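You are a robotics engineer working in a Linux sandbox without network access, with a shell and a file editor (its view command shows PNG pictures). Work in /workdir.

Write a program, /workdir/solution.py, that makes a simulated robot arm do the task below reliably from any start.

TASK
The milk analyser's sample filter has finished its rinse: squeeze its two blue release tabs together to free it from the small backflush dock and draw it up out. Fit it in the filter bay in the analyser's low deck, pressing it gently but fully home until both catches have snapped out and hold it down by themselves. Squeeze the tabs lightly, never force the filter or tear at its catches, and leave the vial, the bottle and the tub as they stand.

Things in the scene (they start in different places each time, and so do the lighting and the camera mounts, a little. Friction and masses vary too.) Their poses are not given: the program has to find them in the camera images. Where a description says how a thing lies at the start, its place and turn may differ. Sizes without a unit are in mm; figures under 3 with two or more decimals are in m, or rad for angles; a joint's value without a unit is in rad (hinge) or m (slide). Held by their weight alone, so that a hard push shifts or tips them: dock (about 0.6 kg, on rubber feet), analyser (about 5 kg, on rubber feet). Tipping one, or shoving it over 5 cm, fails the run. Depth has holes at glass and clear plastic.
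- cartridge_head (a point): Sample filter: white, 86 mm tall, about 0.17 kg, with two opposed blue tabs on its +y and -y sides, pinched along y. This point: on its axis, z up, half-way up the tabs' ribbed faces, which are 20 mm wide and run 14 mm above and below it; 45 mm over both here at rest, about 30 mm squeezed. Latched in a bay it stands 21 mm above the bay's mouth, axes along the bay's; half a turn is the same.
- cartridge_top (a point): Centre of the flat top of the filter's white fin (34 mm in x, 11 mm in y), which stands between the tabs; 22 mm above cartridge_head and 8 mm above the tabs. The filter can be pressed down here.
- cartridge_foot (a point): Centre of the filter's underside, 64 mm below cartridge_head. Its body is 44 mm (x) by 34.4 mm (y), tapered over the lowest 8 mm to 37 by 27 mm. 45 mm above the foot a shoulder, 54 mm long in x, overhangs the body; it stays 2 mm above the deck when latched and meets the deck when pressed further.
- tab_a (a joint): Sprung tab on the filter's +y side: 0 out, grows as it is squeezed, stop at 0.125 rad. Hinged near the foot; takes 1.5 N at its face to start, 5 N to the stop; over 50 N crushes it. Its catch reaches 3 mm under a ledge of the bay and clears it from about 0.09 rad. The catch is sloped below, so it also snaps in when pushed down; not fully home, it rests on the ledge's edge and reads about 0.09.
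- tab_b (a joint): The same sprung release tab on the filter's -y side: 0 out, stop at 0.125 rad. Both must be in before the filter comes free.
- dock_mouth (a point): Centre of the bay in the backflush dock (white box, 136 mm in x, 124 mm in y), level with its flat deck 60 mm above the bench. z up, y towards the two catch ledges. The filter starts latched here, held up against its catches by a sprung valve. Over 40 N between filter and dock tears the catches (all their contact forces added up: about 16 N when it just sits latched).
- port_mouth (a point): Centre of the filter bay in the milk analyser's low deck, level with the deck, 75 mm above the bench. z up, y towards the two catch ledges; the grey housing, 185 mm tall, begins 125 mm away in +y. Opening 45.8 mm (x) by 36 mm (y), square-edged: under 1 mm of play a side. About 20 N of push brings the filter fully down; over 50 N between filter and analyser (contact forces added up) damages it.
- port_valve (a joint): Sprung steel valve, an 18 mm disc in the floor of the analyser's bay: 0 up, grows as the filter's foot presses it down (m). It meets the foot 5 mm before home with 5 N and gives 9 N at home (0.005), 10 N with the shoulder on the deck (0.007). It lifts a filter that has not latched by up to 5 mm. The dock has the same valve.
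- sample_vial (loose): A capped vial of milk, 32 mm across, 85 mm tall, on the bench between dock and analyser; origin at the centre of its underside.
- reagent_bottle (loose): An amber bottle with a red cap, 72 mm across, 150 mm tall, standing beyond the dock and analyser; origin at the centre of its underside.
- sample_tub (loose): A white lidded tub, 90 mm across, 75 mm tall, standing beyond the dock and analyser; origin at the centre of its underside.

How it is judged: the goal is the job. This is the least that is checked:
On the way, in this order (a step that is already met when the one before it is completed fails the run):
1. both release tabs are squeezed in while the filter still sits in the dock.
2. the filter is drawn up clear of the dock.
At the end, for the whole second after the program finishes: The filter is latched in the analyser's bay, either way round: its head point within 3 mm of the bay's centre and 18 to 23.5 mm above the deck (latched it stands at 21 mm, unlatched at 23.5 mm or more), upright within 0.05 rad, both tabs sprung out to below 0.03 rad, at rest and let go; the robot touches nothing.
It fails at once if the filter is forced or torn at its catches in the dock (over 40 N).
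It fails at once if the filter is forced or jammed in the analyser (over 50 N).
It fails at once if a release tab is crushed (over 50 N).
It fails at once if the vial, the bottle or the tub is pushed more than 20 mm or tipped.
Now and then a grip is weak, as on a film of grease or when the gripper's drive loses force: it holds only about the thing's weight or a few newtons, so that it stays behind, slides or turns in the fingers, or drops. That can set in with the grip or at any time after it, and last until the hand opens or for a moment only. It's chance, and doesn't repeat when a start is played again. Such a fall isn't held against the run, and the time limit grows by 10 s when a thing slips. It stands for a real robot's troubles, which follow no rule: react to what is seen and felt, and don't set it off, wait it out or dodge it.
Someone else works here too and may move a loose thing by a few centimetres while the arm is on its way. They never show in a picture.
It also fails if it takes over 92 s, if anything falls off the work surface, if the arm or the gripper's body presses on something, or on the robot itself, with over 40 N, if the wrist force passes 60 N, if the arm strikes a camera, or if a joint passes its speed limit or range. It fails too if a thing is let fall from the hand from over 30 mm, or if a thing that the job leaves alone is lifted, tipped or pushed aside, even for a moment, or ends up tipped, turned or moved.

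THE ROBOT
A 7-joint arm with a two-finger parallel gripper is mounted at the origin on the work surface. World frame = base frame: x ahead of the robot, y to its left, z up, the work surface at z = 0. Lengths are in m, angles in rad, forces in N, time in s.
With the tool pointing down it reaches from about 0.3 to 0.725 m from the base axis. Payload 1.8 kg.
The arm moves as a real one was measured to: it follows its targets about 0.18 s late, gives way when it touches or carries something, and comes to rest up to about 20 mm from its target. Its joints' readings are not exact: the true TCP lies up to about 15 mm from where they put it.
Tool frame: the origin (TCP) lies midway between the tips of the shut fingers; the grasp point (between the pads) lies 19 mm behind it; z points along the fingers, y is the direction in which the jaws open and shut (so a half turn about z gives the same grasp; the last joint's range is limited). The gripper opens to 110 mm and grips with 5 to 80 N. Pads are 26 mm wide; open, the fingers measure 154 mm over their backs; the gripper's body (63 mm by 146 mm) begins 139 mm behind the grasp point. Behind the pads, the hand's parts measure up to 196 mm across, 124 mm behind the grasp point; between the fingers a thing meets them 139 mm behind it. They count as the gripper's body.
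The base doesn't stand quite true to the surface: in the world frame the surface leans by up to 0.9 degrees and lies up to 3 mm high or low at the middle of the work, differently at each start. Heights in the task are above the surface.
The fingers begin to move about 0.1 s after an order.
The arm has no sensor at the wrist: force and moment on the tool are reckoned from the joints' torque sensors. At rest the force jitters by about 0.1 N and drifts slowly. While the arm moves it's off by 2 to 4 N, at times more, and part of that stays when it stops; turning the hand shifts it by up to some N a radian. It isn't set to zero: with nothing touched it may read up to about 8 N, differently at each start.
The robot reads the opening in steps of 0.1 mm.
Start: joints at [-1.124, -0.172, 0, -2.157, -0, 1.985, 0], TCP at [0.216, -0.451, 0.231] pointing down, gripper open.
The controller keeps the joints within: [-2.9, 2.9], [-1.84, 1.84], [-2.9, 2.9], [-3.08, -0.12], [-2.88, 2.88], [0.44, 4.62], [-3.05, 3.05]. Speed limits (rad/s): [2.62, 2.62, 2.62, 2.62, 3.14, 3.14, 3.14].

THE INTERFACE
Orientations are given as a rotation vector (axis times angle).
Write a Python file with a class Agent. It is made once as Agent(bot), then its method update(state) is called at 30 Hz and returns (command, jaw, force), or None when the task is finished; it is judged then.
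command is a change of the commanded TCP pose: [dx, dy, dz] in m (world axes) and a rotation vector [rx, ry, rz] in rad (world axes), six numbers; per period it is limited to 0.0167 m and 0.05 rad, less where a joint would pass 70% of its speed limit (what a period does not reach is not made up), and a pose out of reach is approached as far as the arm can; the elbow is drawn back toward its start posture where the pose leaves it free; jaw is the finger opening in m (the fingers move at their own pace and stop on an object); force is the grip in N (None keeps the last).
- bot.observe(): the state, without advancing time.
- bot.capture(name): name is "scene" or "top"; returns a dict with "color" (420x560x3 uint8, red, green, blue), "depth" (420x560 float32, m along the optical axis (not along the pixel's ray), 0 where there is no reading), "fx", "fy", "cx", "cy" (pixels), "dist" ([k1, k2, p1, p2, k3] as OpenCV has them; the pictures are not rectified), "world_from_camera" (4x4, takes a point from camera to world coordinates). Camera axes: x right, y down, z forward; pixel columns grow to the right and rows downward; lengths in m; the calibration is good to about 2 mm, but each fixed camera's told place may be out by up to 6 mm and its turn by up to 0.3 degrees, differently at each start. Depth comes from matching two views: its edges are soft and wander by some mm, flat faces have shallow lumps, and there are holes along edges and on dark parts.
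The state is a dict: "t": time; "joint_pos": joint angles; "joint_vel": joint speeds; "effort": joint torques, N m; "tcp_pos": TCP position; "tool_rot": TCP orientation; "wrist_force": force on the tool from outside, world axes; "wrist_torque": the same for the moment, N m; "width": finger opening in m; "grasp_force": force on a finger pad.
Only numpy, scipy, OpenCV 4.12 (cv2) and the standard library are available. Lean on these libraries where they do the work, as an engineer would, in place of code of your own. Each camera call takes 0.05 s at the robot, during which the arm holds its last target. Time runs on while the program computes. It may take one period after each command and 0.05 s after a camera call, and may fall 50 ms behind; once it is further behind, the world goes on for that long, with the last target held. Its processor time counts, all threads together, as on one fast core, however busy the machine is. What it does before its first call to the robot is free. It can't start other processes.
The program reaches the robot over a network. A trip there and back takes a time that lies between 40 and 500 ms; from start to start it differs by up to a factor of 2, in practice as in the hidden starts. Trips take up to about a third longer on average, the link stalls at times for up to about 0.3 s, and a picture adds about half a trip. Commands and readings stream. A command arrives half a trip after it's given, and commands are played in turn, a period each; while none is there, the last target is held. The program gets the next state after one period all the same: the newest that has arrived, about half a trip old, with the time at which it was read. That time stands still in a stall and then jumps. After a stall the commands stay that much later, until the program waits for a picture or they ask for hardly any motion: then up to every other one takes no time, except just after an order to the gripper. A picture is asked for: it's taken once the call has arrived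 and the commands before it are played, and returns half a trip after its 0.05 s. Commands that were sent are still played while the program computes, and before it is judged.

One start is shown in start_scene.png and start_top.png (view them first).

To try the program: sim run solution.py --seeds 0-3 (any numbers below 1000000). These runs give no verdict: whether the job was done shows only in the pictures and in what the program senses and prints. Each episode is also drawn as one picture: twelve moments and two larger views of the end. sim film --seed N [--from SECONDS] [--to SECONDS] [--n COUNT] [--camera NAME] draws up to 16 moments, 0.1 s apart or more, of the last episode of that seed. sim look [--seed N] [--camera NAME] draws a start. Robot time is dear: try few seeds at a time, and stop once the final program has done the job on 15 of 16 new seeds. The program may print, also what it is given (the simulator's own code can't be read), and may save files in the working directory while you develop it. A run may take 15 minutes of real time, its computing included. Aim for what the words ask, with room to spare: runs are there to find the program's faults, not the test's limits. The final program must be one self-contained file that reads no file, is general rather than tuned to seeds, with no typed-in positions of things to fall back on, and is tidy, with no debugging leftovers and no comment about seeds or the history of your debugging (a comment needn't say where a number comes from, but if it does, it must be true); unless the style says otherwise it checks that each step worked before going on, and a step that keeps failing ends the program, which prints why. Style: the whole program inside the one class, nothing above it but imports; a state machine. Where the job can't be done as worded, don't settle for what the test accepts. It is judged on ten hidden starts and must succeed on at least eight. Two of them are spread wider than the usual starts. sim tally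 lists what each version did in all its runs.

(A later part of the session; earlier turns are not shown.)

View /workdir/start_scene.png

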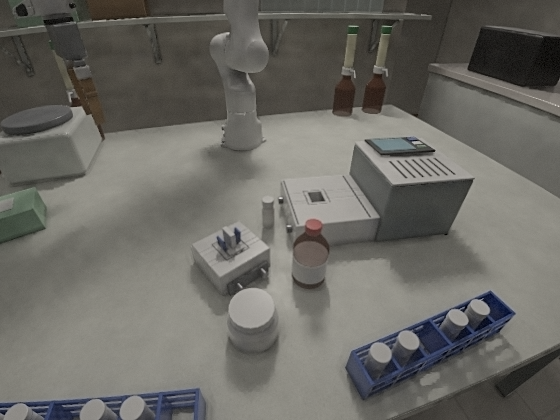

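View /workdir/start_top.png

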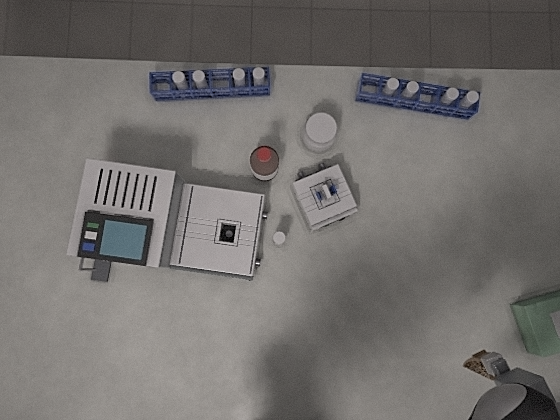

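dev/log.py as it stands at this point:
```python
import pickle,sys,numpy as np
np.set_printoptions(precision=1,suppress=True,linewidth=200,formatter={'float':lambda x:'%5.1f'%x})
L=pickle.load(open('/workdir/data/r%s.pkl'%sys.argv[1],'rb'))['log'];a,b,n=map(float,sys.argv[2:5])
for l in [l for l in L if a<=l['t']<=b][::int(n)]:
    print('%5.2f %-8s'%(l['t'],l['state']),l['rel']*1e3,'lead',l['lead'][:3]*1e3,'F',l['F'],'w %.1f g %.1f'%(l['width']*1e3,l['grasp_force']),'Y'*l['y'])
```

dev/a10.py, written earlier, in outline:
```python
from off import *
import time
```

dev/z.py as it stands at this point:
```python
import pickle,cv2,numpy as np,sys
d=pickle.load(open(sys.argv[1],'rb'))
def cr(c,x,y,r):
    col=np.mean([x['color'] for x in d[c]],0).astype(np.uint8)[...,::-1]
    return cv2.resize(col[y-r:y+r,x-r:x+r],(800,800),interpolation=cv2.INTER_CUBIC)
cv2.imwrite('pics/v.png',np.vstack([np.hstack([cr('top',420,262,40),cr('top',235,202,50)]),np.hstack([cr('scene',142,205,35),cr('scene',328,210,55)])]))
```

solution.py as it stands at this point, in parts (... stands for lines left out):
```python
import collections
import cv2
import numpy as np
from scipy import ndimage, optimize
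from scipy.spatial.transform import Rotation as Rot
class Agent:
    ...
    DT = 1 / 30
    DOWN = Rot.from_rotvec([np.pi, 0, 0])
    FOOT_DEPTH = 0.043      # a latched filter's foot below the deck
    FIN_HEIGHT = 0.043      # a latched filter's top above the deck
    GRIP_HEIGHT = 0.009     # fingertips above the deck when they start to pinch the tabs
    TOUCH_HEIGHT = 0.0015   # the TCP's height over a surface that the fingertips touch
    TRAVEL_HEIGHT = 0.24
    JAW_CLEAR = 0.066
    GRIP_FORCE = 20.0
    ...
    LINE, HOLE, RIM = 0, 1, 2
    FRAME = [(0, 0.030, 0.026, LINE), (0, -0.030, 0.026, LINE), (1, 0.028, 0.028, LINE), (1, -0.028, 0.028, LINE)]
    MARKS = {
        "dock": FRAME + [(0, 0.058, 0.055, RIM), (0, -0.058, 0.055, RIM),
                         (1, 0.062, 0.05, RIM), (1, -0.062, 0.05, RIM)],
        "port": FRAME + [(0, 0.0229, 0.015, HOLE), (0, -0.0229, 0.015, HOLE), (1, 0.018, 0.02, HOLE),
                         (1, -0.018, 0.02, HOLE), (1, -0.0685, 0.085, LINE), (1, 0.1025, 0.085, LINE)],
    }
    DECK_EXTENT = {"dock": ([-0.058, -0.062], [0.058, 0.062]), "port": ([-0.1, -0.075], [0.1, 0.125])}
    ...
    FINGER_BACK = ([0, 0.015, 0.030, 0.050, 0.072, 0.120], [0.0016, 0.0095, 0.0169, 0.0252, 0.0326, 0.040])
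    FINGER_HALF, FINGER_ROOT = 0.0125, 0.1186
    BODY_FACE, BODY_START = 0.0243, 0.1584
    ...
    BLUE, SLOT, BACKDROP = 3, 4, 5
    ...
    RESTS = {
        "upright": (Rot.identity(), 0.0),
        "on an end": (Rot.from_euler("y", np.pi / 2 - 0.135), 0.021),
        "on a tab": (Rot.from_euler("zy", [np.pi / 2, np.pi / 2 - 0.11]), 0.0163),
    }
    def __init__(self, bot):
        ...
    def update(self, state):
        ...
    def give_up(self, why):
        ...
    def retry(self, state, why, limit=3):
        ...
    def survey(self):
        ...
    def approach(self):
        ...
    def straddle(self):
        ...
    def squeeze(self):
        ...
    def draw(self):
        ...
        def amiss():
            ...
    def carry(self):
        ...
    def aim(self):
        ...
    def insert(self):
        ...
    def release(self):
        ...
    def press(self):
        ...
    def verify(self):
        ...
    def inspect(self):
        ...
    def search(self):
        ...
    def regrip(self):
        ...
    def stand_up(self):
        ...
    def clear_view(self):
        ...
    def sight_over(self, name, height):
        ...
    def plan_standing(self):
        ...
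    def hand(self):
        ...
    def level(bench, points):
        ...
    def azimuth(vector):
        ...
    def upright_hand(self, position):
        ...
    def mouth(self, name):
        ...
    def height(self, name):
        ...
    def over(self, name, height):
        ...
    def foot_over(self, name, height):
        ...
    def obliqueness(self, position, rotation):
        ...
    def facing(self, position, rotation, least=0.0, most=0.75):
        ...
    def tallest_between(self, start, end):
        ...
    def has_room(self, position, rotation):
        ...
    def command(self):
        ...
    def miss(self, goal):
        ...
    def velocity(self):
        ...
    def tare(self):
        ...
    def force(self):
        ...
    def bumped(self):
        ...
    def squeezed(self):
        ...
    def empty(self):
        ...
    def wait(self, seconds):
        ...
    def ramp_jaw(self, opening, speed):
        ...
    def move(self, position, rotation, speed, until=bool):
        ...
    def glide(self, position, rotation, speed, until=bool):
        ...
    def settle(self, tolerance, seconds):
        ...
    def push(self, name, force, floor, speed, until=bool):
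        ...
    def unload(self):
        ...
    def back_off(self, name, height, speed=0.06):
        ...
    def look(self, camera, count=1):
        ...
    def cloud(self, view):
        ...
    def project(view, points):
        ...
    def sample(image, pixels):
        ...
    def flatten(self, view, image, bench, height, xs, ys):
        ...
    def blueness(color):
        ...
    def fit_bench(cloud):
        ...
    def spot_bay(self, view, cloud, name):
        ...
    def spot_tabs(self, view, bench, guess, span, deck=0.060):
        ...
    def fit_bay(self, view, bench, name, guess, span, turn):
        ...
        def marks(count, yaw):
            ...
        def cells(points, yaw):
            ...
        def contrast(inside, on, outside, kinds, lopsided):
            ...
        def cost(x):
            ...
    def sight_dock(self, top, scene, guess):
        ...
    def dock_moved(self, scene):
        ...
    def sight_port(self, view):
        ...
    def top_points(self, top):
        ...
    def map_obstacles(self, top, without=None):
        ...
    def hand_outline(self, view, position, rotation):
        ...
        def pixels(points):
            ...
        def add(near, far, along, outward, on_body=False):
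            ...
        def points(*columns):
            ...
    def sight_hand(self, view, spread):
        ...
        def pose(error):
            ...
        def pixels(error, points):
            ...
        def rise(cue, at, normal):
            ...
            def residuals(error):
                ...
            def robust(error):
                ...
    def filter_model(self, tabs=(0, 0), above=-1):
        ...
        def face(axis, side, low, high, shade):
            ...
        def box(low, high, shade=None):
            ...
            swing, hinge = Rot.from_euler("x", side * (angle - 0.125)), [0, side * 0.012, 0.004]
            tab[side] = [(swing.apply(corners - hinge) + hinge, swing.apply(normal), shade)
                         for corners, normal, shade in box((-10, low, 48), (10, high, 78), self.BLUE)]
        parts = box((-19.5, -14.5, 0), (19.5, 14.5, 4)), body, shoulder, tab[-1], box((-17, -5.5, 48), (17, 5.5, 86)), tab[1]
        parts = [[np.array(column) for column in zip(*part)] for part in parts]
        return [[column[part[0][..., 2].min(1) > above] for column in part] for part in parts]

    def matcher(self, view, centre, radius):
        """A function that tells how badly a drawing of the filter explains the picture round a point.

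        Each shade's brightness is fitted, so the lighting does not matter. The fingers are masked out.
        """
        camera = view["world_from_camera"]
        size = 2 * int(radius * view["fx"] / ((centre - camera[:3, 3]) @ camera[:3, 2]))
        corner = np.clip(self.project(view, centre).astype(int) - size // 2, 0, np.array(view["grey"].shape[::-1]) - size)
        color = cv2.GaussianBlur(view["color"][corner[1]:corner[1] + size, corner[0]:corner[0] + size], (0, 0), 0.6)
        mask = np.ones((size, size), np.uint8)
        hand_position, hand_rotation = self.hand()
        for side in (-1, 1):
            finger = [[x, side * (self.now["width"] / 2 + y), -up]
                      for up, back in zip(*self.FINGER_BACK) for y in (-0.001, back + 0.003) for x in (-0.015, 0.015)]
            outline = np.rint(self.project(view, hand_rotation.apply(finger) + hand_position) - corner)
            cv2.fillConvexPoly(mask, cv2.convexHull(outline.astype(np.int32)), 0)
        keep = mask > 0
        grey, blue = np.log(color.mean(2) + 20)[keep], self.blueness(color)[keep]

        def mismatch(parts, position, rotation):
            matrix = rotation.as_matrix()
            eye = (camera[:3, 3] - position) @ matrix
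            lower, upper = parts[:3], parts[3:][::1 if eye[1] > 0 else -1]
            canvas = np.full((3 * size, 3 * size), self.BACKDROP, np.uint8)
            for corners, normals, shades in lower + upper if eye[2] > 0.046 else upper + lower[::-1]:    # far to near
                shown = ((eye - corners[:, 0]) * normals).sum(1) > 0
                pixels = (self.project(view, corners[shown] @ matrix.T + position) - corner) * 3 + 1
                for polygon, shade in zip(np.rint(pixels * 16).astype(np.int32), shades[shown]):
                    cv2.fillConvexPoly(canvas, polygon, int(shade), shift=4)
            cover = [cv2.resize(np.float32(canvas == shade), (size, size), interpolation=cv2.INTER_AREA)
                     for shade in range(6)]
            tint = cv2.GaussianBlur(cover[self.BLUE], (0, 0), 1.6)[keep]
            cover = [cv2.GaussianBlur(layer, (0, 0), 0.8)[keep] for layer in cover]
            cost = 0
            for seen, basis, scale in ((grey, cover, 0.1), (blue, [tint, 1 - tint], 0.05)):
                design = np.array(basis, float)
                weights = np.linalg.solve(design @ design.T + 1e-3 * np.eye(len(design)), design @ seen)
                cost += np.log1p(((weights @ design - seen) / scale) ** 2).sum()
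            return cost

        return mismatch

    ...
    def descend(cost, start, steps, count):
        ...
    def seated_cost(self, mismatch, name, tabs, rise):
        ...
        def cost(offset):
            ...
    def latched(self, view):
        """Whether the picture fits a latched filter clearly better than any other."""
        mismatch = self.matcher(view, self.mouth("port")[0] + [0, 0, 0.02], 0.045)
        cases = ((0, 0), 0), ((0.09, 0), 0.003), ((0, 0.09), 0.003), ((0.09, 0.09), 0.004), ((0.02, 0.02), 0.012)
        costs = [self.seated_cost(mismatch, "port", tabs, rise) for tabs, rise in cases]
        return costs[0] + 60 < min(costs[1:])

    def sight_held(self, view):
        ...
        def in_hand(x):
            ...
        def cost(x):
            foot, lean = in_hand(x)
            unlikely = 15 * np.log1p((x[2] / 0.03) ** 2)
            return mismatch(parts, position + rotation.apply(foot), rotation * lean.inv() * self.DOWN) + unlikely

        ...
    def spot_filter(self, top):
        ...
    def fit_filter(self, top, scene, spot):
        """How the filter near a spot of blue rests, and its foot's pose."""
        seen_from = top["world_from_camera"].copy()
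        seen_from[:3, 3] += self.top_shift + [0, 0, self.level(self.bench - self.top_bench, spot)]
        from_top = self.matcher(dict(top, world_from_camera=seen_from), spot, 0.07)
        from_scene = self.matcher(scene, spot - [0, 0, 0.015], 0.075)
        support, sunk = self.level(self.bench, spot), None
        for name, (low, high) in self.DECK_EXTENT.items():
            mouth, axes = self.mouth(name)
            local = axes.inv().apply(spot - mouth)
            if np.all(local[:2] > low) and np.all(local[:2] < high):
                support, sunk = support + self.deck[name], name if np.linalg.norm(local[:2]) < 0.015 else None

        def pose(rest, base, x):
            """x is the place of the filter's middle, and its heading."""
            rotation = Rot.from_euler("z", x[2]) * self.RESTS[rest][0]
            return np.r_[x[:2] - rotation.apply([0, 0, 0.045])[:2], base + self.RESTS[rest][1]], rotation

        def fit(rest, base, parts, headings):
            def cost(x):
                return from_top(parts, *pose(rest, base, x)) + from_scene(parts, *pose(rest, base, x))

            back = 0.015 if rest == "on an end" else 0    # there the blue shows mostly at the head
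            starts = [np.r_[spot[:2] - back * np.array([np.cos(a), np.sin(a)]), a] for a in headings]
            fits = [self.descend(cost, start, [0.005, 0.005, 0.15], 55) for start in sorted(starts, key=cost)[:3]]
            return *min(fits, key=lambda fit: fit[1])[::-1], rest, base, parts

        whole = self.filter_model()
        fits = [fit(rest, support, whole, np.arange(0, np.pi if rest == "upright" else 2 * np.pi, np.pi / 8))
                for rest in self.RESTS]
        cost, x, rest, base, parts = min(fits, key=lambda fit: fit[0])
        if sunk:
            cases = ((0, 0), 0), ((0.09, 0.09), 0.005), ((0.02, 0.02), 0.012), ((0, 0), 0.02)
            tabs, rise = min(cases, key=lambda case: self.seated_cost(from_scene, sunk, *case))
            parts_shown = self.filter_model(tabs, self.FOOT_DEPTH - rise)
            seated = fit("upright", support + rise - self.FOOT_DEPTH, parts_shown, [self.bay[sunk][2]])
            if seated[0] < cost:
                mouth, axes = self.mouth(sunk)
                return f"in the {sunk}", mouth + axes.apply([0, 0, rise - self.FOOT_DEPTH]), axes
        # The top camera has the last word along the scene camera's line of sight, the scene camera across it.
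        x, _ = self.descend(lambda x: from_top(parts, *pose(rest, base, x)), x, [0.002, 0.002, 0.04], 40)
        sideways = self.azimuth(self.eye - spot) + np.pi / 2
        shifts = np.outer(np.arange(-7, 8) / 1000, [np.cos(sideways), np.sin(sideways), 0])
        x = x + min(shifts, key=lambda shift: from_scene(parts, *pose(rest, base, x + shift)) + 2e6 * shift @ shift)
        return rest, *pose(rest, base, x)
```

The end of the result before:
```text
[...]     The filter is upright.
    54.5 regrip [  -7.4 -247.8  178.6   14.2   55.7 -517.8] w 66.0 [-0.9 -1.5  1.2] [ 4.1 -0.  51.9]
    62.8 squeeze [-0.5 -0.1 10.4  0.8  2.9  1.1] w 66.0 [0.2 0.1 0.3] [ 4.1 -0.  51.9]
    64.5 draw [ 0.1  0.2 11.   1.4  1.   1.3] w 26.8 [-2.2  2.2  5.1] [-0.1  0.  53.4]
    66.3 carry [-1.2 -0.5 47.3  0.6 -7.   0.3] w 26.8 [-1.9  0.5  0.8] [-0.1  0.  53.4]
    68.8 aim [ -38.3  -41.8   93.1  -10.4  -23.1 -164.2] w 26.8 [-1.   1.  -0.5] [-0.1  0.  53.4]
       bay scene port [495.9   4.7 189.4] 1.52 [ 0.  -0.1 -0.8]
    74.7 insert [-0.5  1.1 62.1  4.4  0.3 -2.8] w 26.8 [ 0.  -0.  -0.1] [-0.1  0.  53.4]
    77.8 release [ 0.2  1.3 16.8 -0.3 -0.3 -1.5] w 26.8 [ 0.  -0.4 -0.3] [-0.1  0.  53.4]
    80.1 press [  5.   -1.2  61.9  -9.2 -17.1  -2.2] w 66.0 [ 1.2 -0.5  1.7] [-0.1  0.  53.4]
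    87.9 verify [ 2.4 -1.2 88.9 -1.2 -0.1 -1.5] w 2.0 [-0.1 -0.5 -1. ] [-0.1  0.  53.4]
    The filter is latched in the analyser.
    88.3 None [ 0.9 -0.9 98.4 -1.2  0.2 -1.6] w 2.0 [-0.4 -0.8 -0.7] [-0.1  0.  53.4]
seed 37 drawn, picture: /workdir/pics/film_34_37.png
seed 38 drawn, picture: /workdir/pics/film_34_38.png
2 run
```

```bash
cd /workdir; sim film --seed 31 --from 30 --to 52 --n 16; python3 dev/log.py 1242989 41 51 8 | cut -c1-150
```

```text
picture: /workdir/pics/part_0_31.png
41.02 stand_up [-176.3 -52.9 166.1  32.1 146.2 -108.1] lead [  2.5   3.0   3.0] F [ -1.2   0.3  -2.0] w 31.4 g 20.2 
41.28 stand_up [-178.1 -66.0 164.9  17.7  44.9 -35.5] lead [  2.5   3.0   1.9] F [ -0.7  -0.5  -3.6] w 31.2 g 20.0 
41.55 stand_up [-175.9 -68.9 161.2  34.8  12.9  25.4] lead [  2.5   3.0   2.3] F [ -0.7  -0.3  -1.8] w 31.2 g 20.0 
41.82 stand_up [-169.9 -79.9 159.6  95.7 -48.8 154.2] lead [  2.5   3.0   4.2] F [ -1.2   0.7  -2.5] w 31.2 g 20.0 
42.08 stand_up [-166.8 -95.8 160.9 187.3 -147.3 343.3] lead [  2.5   3.0   5.8] F [ -2.6  -0.2  -0.9] w 31.2 g 20.0 
42.35 stand_up [-165.7 -110.0 160.5 304.2 -266.0 571.4] lead [  2.5   3.0   7.4] F [ -3.0  -0.5  -1.2] w 31.2 g 20.0 
42.62 stand_up [-164.5 -115.4 157.3 436.4 -405.9 810.5] lead [  2.5   3.0   9.7] F [ -3.5  -2.6  -2.4] w 31.2 g 20.0 
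42.88 stand_up [-159.9 -116.6 163.1 554.5 -557.1 1024.8] lead [  2.5   3.0  11.4] F [ -1.5  -3.7  -2.4] w 31.2 g 20.0 
43.14 stand_up [-155.4 -123.4 166.7 659.4 -664.1 1210.6] lead [  2.5   3.0  10.3] F [ -3.5  -3.4  -3.3] w 31.2 g 20.0 
43.41 stand_up [-150.6 -129.8 164.9 725.9 -724.9 1339.2] lead [  2.9   2.6   9.3] F [ -1.1  -2.8  -4.1] w 31.2 g 20.0 
43.67 stand_up [-147.9 -133.0 163.2 747.0 -744.3 1387.1] lead [  2.9   2.3   9.3] F [  0.2  -2.8  -3.5] w 31.2 g 20.0 
43.95 stand_up [-149.1 -135.3 154.6 751.4 -745.6 1396.4] lead [  2.9   2.3   9.3] F [ -2.2  -2.5  -2.7] w 31.2 g 20.0 
44.21 stand_up [-151.3 -137.9 126.3 764.7 -744.3 1403.5] lead [  2.9   2.3   9.3] F [ -1.0  -2.6  -2.2] w 31.2 g 20.0 
44.48 stand_up [-151.2 -137.2  79.1 765.0 -740.5 1405.1] lead [  2.9   2.3   9.3] F [ -1.0  -2.3  -2.4] w 31.2 g 20.0 
44.75 stand_up [-149.9 -136.2  40.1 765.1 -743.6 1394.1] lead [  2.8   2.0   9.3] F [ -2.8  -4.0  -3.2] w 31.2 g 20.0 
45.01 stand_up [-152.5 -138.4  17.7 761.8 -727.6 1393.9] lead [  2.9   2.0   7.2] F [ -1.9  -2.7  -2.8] w 31.2 g 20.0 
45.28 stand_up [-152.8 -139.3  14.9 757.3 -725.9 1402.3] lead [  3.8   2.8   3.3] F [ -1.5  -0.6  -0.6] w 31.2 g 20.0 
45.55 stand_up [-152.0 -139.8  12.1 748.3 -727.5 1410.6] lead [  4.2   4.1   0.4] F [ -0.5  -2.2  -1.7] w 31.2 g 20.0 
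45.81 stand_up [  0.2  -1.8  19.5 823.0 -683.1 1567.7] lead [  4.2   5.2  -0.3] F [  0.2  -0.2  -2.3] w 31.2 g 20.0 
46.08 stand_up [  0.3  -0.6  17.0 823.8 -691.9 1567.5] lead [  4.2   5.8  -0.3] F [ -1.5  -0.0  -1.7] w 31.2 g 20.0 
46.35 stand_up [  0.3   0.3  12.1 825.2 -695.1 1568.1] lead [  4.2   5.9  -0.3] F [ -0.9  -1.8  -0.2] w 31.2 g 20.0 
46.61 stand_up [  0.1   1.0   7.0 826.5 -697.0 1569.1] lead [  4.2   5.6  -0.3] F [  0.1   0.9  -2.0] w 31.2 g 20.0 
46.88 stand_up [ -0.6   1.3   1.3 827.7 -697.5 1570.5] lead [  4.4   5.1  -0.3] F [ -2.5  -1.9  -2.1] w 31.2 g 20.0 
47.15 stand_up [ -1.2   2.1  -3.2 830.0 -699.0 1571.3] lead [  5.0   4.0  -0.3] F [ -2.0  -1.3   1.1] w 31.2 g 20.0 
47.41 stand_up [ -1.5   4.3  -3.6 837.4 -708.0 1567.6] lead [  5.9   2.3  -0.3] F [  0.1  -3.0   5.5] w 31.4 g 20.0 
47.68 stand_up [ -1.4   5.9  -4.0 844.2 -717.3 1565.3] lead [  7.6  -0.1  -0.3] F [ -1.3  -1.1   8.4] w 31.4 g 20.0 
47.94 stand_up [ -0.8   5.7  -4.1 843.8 -719.7 1567.1] lead [  4.3   3.8  -0.3] F [ -2.9  -0.5   9.7] w 31.4 g 20.0 
48.22 stand_up [  0.2   5.5  -3.5 840.9 -712.1 1569.2] lead [  4.6   1.2  -0.3] F [ -1.6  -0.5   4.0] w 31.4 g 20.0 
48.48 search   [  4.6   6.5  -2.4 826.5 -700.4 1576.6] lead [  3.4  -1.7  -0.3] F [ -2.1  -1.4   0.3] w 43.4 g 0.0 
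48.74 search   [  5.5   4.8  -1.7 821.8 -697.0 1573.2] lead [  1.1  -4.4  -0.3] F [ -2.2  -2.7  -1.7] w 64.1 g 0.0 
49.02 search   [  5.9   1.3  -1.9 816.8 -695.9 1566.3] lead [  2.3   3.8   7.0] F [ -2.2  -1.4   2.2] w 66.0 g 0.0 
49.28 search   [  7.3   2.6   2.0 813.1 -692.6 1564.3] lead [  1.4   3.7   7.0] F [ -2.0  -0.7  -1.1] w 66.0 g 0.0 
49.54 search   [  8.7   6.1  22.7 805.9 -684.6 1575.8] lead [  1.4   3.7   7.0] F [ -1.5  -0.2  -1.0] w 66.0 g 0.0 
49.82 search   [  6.1   4.6  68.2 805.2 -687.3 1574.3] lead [  1.4   3.7   7.0] F [ -1.2  -0.7  -0.2] w 66.0 g 0.0 
50.08 search   [  1.9   5.5 115.5 804.3 -679.2 1575.4] lead [  1.4   3.7   7.0] F [ -1.7  -1.7  -0.8] w 66.0 g 0.0 
50.35 search   [  1.7   5.3 159.8 802.0 -676.5 1576.6] lead [  1.0   3.0   7.0] F [ -1.9  -0.8   0.6] w 66.0 g 0.0 
50.62 search   [  1.7   5.0 178.8 801.6 -677.8 1572.6] lead [  1.0   3.0   7.1] F [  1.0  -1.1   0.2] w 66.0 g 0.0 
50.88 search   [  0.6  -4.4 179.3 794.1 -664.1 1533.3] lead [  1.0   3.0   6.9] F [ -1.7  -0.8  -1.1] w 66.0 g 0.0
```

View /workdir/pics/part_0_31.png

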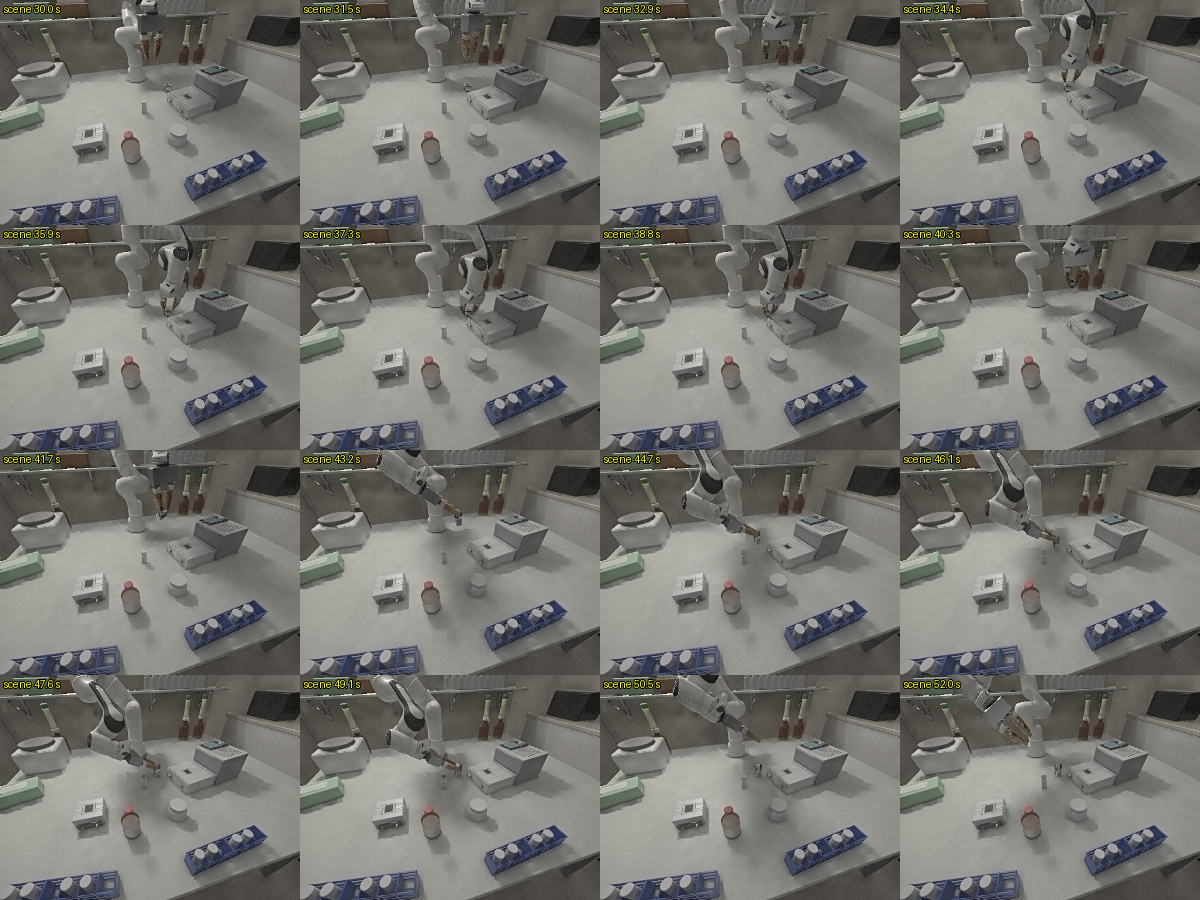

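```bash
cd /workdir; cat > dev/a13.py <<'E'
from a10 import *
import time
ims=[]
for id in sys.argv[1:]:
  d=load(id); a=replay(d); S=[r for r in d['views'] if r['state']=='search']
  for i in range(0,len(S),2):
    top,scene=S[i]['view'],S[i+1]['view']; a.now=S[i]['now']; t=time.time()
    a.sight_port(scene); spot=a.spot_filter(top); rest,p,R=a.fit_filter(top,scene,spot); print(id,spot*1e3,rest,p*1e3,'%.1f s'%(time.time()-t))
    col=[]
    for v,sh in((top,-a.top_shift),(scene,0)):
        u0=a.project(v,spot).astype(int)-30;Z=4
        im=cv2.resize(np.clip(v['color'][u0[1]:u0[1]+60,u0[0]:u0[0]+60,::-1]*1.4,0,255).astype(np.uint8),None,fx=Z,fy=Z,interpolation=cv2.INTER_CUBIC); col.append(im.copy())
        for c,n,s in a.filter_model()[1:]:
            for q in c[:6]: cv2.polylines(im,[((a.project(v,R.apply(q)+p+sh)-u0+.5)*Z).astype(np.int32)],True,(0,255,0),1)
        col.append(im)
    ims.append(np.vstack(col))
cv2.imwrite('pics/v.png',np.hstack(ims))
E
python3 dev/a13.py 1242989 1221714 1234179 1245093 1221692
```

View /workdir/pics/v.png

```text
1242989 [247.1 187.1  40.2] on a tab [207.6 194.9  16.8] 0.7 s
1242989 [361.3  78.6  46.6] on a tab [432.3 115.1  18.0] 0.7 s
1221714 [461.7   2.4  32.5] on a tab [499.8  19.4  12.4] 0.8 s
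1221714 [393.7 -200.1  52.0] upright [394.7 -196.6  -0.7] 0.8 s
1234179 [439.9  17.7 115.5] on a tab [471.5  -7.6  92.0] 0.8 s
1234179 [360.9 -254.1  59.9] upright [362.3 -251.4   4.1] 0.7 s
1245093 [498.5 -214.2  82.7] in the dock [497.8 -213.0  20.8] 1.0 s
1221692 [536.1  81.2 101.1] in the port [534.8  79.8  44.5] 1.0 s
Traceback (most recent call last):
  File "/workdir/dev/a13.py", line 7, in <module>
    top,scene=S[i]['view'],S[i+1]['view']; a.now=S[i]['now']; t=time.time()
                           ~^^^^^
IndexError: list index out of range
```

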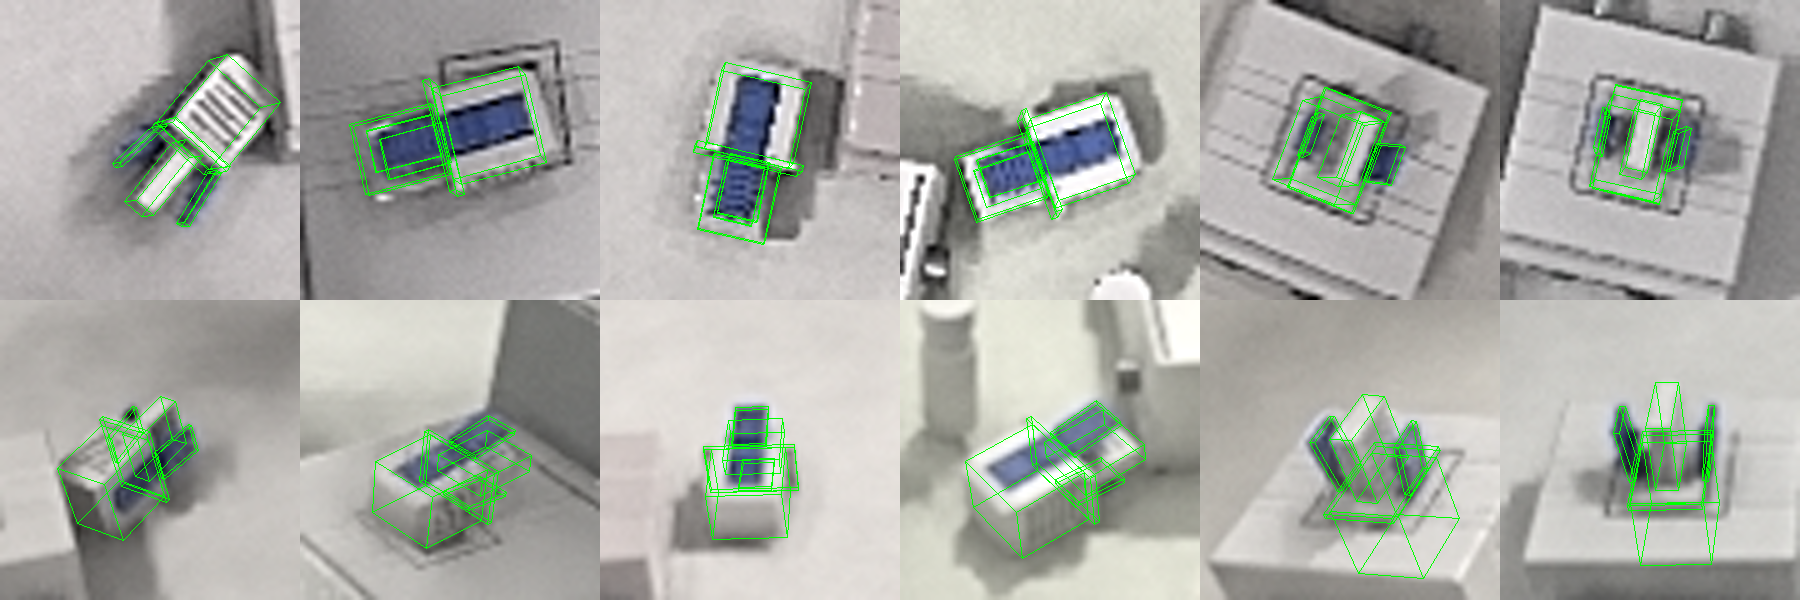

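```bash
cd /workdir; python3 - <<'E'
s=open('solution.py').read()
def rep(a,b):
    global s
    assert a in s,a
    s=s.replace(a,b)
rep('''                return from_top(parts, *pose(rest, base, x)) + from_scene(parts, *pose(rest, base, x))

            back = 0.015 if rest == "on an end" else 0    # there the blue shows mostly at the head
            starts = [np.r_[spot[:2] - back * np.array([np.cos(a), np.sin(a)]), a] for a in headings]
''','''                astray = np.linalg.norm(x[:2] - middle(x[2])) / 0.01
                return from_top(parts, *pose(rest, base, x)) + from_scene(parts, *pose(rest, base, x)) + 20 * astray ** 4

            def middle(heading):
                back = 0.015 if rest == "on an end" else 0    # there the blue shows mostly at the head
                return spot[:2] - back * np.array([np.cos(heading), np.sin(heading)])

            starts = [np.r_[middle(heading), heading] for heading in headings]
''')
rep("        cost, x, rest, base, parts = min(fits","        print([(f[2],round(f[0])) for f in fits])\n        cost, x, rest, base, parts = min(fits")
open('solution.py','w').write(s)
E
sed -i 's/range(0,len(S),2)/range(0,len(S)-1,2)/' dev/a13.py; python3 dev/a10.py | head -22; python3 dev/a13.py 1242989 1221714 1234179 1245093 1221692
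```

View /workdir/pics/v.png

```text
1216122 True
[('upright', 7066), ('on an end', 5790), ('on a tab', 6745)]
[331.5 -153.5  15.5] on an end [373.9 -196.3  15.3] 0.8 s
  plan None 1.0 s
1242989 True
[('upright', 8305), ('on an end', 8309), ('on a tab', 8564)]
[607.6 -340.1  85.2] in the dock [608.2 -336.0  20.5] 0.9 s
1228746 True
[('upright', 5650), ('on an end', 6341), ('on a tab', 4230)]
[395.3 -79.7  37.0] on a tab [434.4 -92.8  17.1] 0.8 s
  plan None 1.5 s
1220796 True
[('upright', 10420), ('on an end', 10508), ('on a tab', 7763)]
[584.4  12.4  37.2] on a tab [597.7 -25.1  16.5] 0.8 s
  plan None 1.5 s
1252198 True
[('upright', 8297), ('on an end', 8278), ('on a tab', 8512)]
[489.9 -336.6  81.2] in the dock [491.7 -329.1  16.9] 0.9 s
1247095 True
[('upright', 10203), ('on an end', 10423), ('on a tab', 10432)]
[574.9 -140.8  74.4] in the dock [573.8 -134.5  16.4] 0.9 s
1216122 [412.7 -267.1  94.5] [  4.5   6.4   0.0] 0.095 []
[('upright', 5031), ('on an end', 5469), ('on a tab', 3717)]
1242989 [247.1 187.1  40.2] on a tab [207.8 195.1  16.8] 0.7 s
[('upright', 5176), ('on an end', 5104), ('on a tab', 5482)]
1242989 [361.3  78.6  46.6] on an end [422.9  99.2  22.7] 0.6 s
[('upright', 8778), ('on an end', 9382), ('on a tab', 7272)]
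1221714 [461.7   2.4  32.5] on a tab [499.6  19.3  12.4] 0.7 s
[('upright', 3157), ('on an end', 3727), ('on a tab', 3651)]
1221714 [393.7 -200.1  52.0] upright [394.7 -196.7  -0.7] 0.7 s
[('upright', 10040), ('on an end', 10442), ('on a tab', 7586)]
1234179 [439.9  17.7 115.5] on a tab [471.5  -7.6  92.0] 0.7 s
[('upright', 2837), ('on an end', 3761), ('on a tab', 3969)]
1234179 [360.9 -254.1  59.9] upright [362.3 -251.4   4.1] 0.7 s
[('upright', 5570), ('on an end', 5565), ('on a tab', 5636)]
1245093 [498.5 -214.2  82.7] in the dock [497.8 -213.0  20.8] 0.8 s
[('upright', 6078), ('on an end', 6130), ('on a tab', 5972)]
1221692 [536.1  81.2 101.1] in the port [534.8  79.8  44.5] 0.8 s
```

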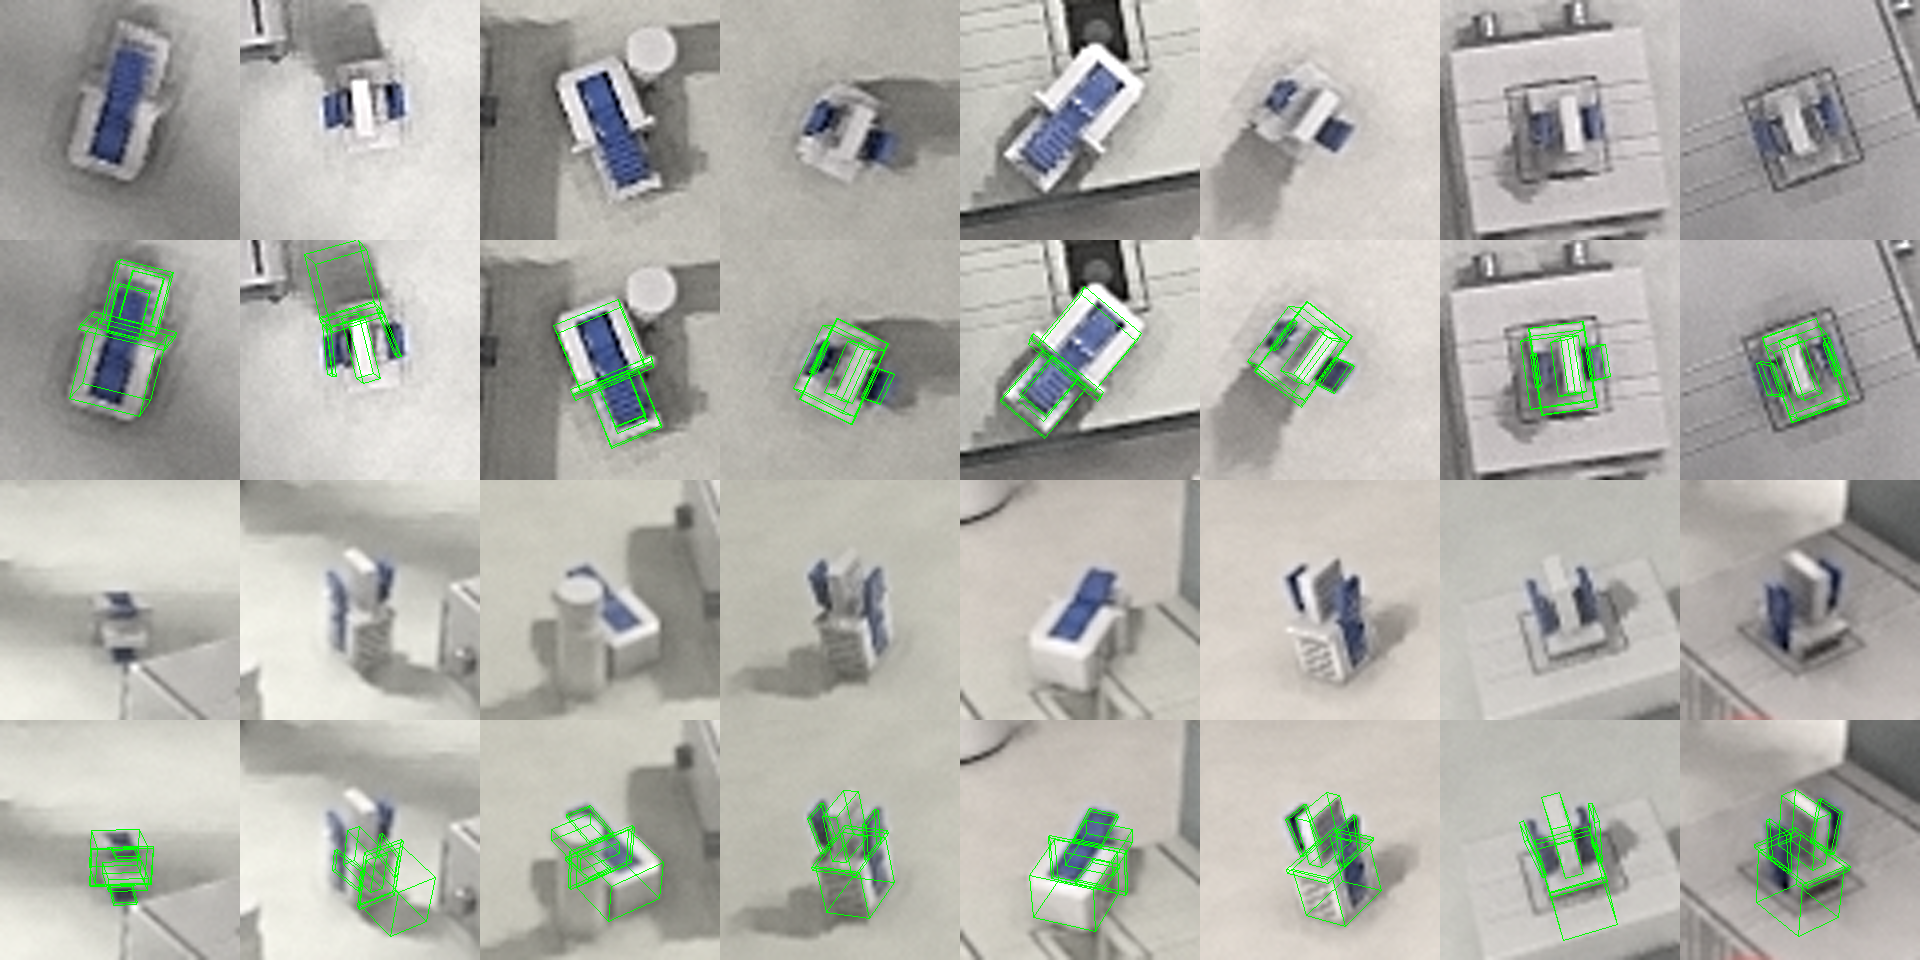

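```bash
cd /workdir; python3 - <<'E'
s=open('solution.py').read()
def rep(a,b):
    global s
    assert a in s,a
    s=s.replace(a,b)
rep("def matcher(self, view, centre, radius):","def matcher(self, view, centre, radius, grey_share=0.25):")
rep('''The fingers are masked out.
''','''The fingers are masked out.
        Shadows mislead the grey picture but not the blue one, so over a wide area the grey counts for less.
''')
rep("for seen, basis, scale in ((grey, cover, 0.1), (blue, [tint, 1 - tint], 0.05)):","for seen, basis, scale, share in ((grey, cover, 0.1, grey_share), (blue, [tint, 1 - tint], 0.05, 1)):")
rep("cost += np.log1p","cost += share * np.log1p")
rep("[0, 0, 0.02], 0.045)","[0, 0, 0.02], 0.045, grey_share=1)")
rep("+ 2e6 * shift","+ 1e6 * shift")
rep("unlikely = 15 *","unlikely = 6 *")
open('solution.py','w').write(s)
E
python3 dev/a10.py ; python3 dev/a13.py 1242989 1221714 1234179 1245093 1221692
```

```text
1216122 True
[('upright', 2363), ('on an end', 1802), ('on a tab', 2489)]
[331.5 -153.5  15.5] on an end [373.9 -197.2  15.3] 0.7 s
  plan None 0.9 s
1242989 True
[('upright', 2662), ('on an end', 2732), ('on a tab', 2818)]
[607.6 -340.1  85.2] in the dock [608.2 -336.0  20.5] 0.8 s
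1228746 True
[('upright', 2409), ('on an end', 3264), ('on a tab', 1462)]
[395.3 -79.7  37.0] on a tab [434.2 -93.3  17.1] 0.6 s
  plan None 1.3 s
1220796 True
[('upright', 4097), ('on an end', 4558), ('on a tab', 2252)]
[584.4  12.4  37.2] on a tab [598.3 -25.9  16.5] 0.7 s
  plan None 1.3 s
1252198 True
[('upright', 3095), ('on an end', 2937), ('on a tab', 3009)]
[489.9 -336.6  81.2] in the dock [491.7 -329.1  16.9] 0.8 s
1247095 True
[('upright', 3071), ('on an end', 3072), ('on a tab', 3207)]
[574.9 -140.8  74.4] in the dock [573.8 -134.5  16.4] 1.1 s
1216122 [412.7 -267.1  94.5] [  4.5   6.4   0.0] 0.095 []
1220796 [593.6 -152.4 -247.1] [  0.7  -2.1   0.0] 0.098 []
1221692 [550.2 -329.7 444.6] [  0.7  -3.1   0.0] 0.093 [(array([  5.2,   0.0,  -4.7]), np.float64(0.03))]
1221714 [623.9 -235.6 202.5] [  4.9   5.2   0.0] 0.097 []
1228746 [440.7 -203.7 -173.6] [ -3.4  -4.8   0.0] 0.097 []
1230114 [529.5 -161.8 -130.9] [  9.1  -8.1   0.0] 0.092 [(False, array([  8.5,   0.1])), (True, array([  3.0,   0.5]))]
1231762 [597.1 -221.4  12.1] [  2.4  -5.5   0.0] 0.149 []
1232077 [533.5 -109.2 -322.2] [  4.4  -4.0   0.0] 0.092 [(False, array([  2.3,   3.4])), (True, array([ -1.1,   2.1]))]
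1233158 [475.6 -173.7 -98.4] [  0.5   6.7   0.0] 0.099 []
1234179 [584.1 -324.5 134.6] [ -2.7  -7.6   0.0] 0.104 []
1235641 [661.1 -189.4 362.9] [  1.5  -3.9   0.0] 0.102 [(array([  5.5,   0.0,  -3.1]), np.float64(0.0))]
1237023 [518.0 -271.7 -434.3] [ -9.0  -5.3   0.0] 0.138 [(False, array([  3.8,   1.6])), (True, array([  3.0,  -1.3])), (array([  2.8,   0.0,  -4.6]), np.float64(-0.0))]
1241574 [484.2 -153.7 -452.9] [ -0.7  -3.2   0.0] 0.086 [(False, array([  3.4,   1.5])), (True, array([  2.2,  -0.6])), (array([  1.6,   0.0,  -3.9]), np.float64(0.0))]
1242434 [483.9 -112.9 -415.2] [  3.3  -1.1   0.0] 0.094 [(False, array([  2.4,   0.1])), (True, array([  1.2,  -0.9])), (array([  3.4,   0.0,  -4.2]), np.float64(0.0))]
1242989 [607.5 -336.2 -35.0] [-10.2  -3.2   0.0] 0.106 [(array([  2.0,   0.0,   1.3]), np.float64(-0.0))]
1244539 [430.6 -184.7 -153.0] [  4.8   8.4   0.0] 0.092 [(False, array([  3.1,   2.3])), (True, array([  2.9,   0.4]))]
1245093 [497.9 -213.1 151.5] [  0.8   3.2   0.0] 0.092 [(array([  6.2,   0.0,  -6.5]), np.float64(-0.01))]
1246130 [465.4 -291.6 -470.7] [  4.5  -3.1   0.0] 0.095 [(False, array([  2.1,   3.1])), (True, array([  2.0,   1.0])), (array([  1.2,   0.0,  -7.2]), np.float64(0.0))]
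1246324 [489.9 -370.9 208.7] [  3.0   6.3   0.0] 0.095 []
1247095 [574.4 -134.8 -238.3] [ -6.5  -1.9   0.0] 0.091 [(False, array([  5.4,   2.6])), (True, array([  3.0,   0.4]))]
1249004 [404.8 -249.3 -132.2] [  3.3  -2.2   0.0] 0.093 []
1252198 [492.5 -329.5 -354.2] [  0.6   4.9   0.0] 0.101 [(False, array([  2.5,   2.3])), (True, array([ -2.9,   3.1])), (array([ -1.6,   0.0,  -9.3]), np.float64(0.0))]
[('upright', 2037), ('on an end', 2578), ('on a tab', 1160)]
1242989 [247.1 187.1  40.2] on a tab [206.8 196.5  16.8] 0.7 s
[('upright', 1522), ('on an end', 1864), ('on a tab', 2088)]
1242989 [361.3  78.6  46.6] upright [362.7  74.2   1.7] 0.6 s
[('upright', 3294), ('on an end', 3938), ('on a tab', 2167)]
1221714 [461.7   2.4  32.5] on a tab [500.6  19.3  12.4] 0.8 s
[('upright', 1025), ('on an end', 1843), ('on a tab', 1805)]
1221714 [393.7 -200.1  52.0] upright [394.6 -196.8  -0.7] 0.7 s
[('upright', 3938), ('on an end', 4497), ('on a tab', 2294)]
1234179 [439.9  17.7 115.5] on a tab [472.2  -7.9  92.0] 0.9 s
[('upright', 1007), ('on an end', 1887), ('on a tab', 1629)]
1234179 [360.9 -254.1  59.9] upright [362.6 -252.4   4.1] 0.7 s
[('upright', 1824), ('on an end', 1781), ('on a tab', 1888)]
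1245093 [498.5 -214.2  82.7] in the dock [497.8 -213.0  20.8] 0.8 s
[('upright', 2440), ('on an end', 2439), ('on a tab', 2442)]
1221692 [536.1  81.2 101.1] in the port [534.8  79.8  44.5] 0.9 s
```

```bash
cd /workdir; sed -i '/print(\[(f\[2\]/d' solution.py; for y in 14.5 13; do sed -i -E "s/body.append\(face\(1, side, \(-10, -[0-9.]+, 7\), \(10, [0-9.]+, 45\), self.BLUE\)\).*/body.append(face(1, side, (-10, -$y, 7), (10, $y, 45), self.BLUE))    # lies in a recess/" solution.py; echo $y; python3 dev/a10.py | grep -o "^[0-9]* \|(array(\[[^]]*\]), np.float64([^)]*)" | grep -B1 array | paste -s | sed 's/--//g;s/np.float64//g;s/array//g'; done
```

```text
14.5
1221692 	(([  2.4,   0.0,  -2.6]), (0.04)		1235641 	(([  3.1,   0.0,  -1.8]), (0.01)	1237023 	(([ -0.0,   0.0,  -1.8]), (0.0)	1241574 	(([ -1.8,   0.0,  -1.2]), (0.01)	1242434 	(([  1.1,   0.0,  -2.3]), (0.0)	1242989 	(([  5.1,   0.0,  -0.3]), (-0.0)		1245093 	(([  3.1,   0.0,  -3.7]), (0.01)	1246130 	(([ -1.8,   0.0,  -4.9]), (0.02)		1252198 	(([ -4.8,   0.0,  -6.9]), (0.0)
13
1221692 	(([  0.0,   0.0,  -1.5]), (0.06)		1235641 	(([  1.2,   0.0,  -0.8]), (0.03)	1237023 	(([ -1.9,   0.0,  -0.6]), (0.02)	1241574 	(([ -3.5,   0.0,   0.8]), (0.01)	1242434 	(([ -0.7,   0.0,  -0.9]), (0.01)	1242989 	(([  1.9,   0.0,   1.1]), (0.0)		1245093 	(([  1.8,   0.0,  -2.2]), (0.01)	1246130 	(([ -2.9,   0.0,  -3.0]), (0.01)		1252198 	(([ -5.9,   0.0,  -5.7]), (0.0)
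```

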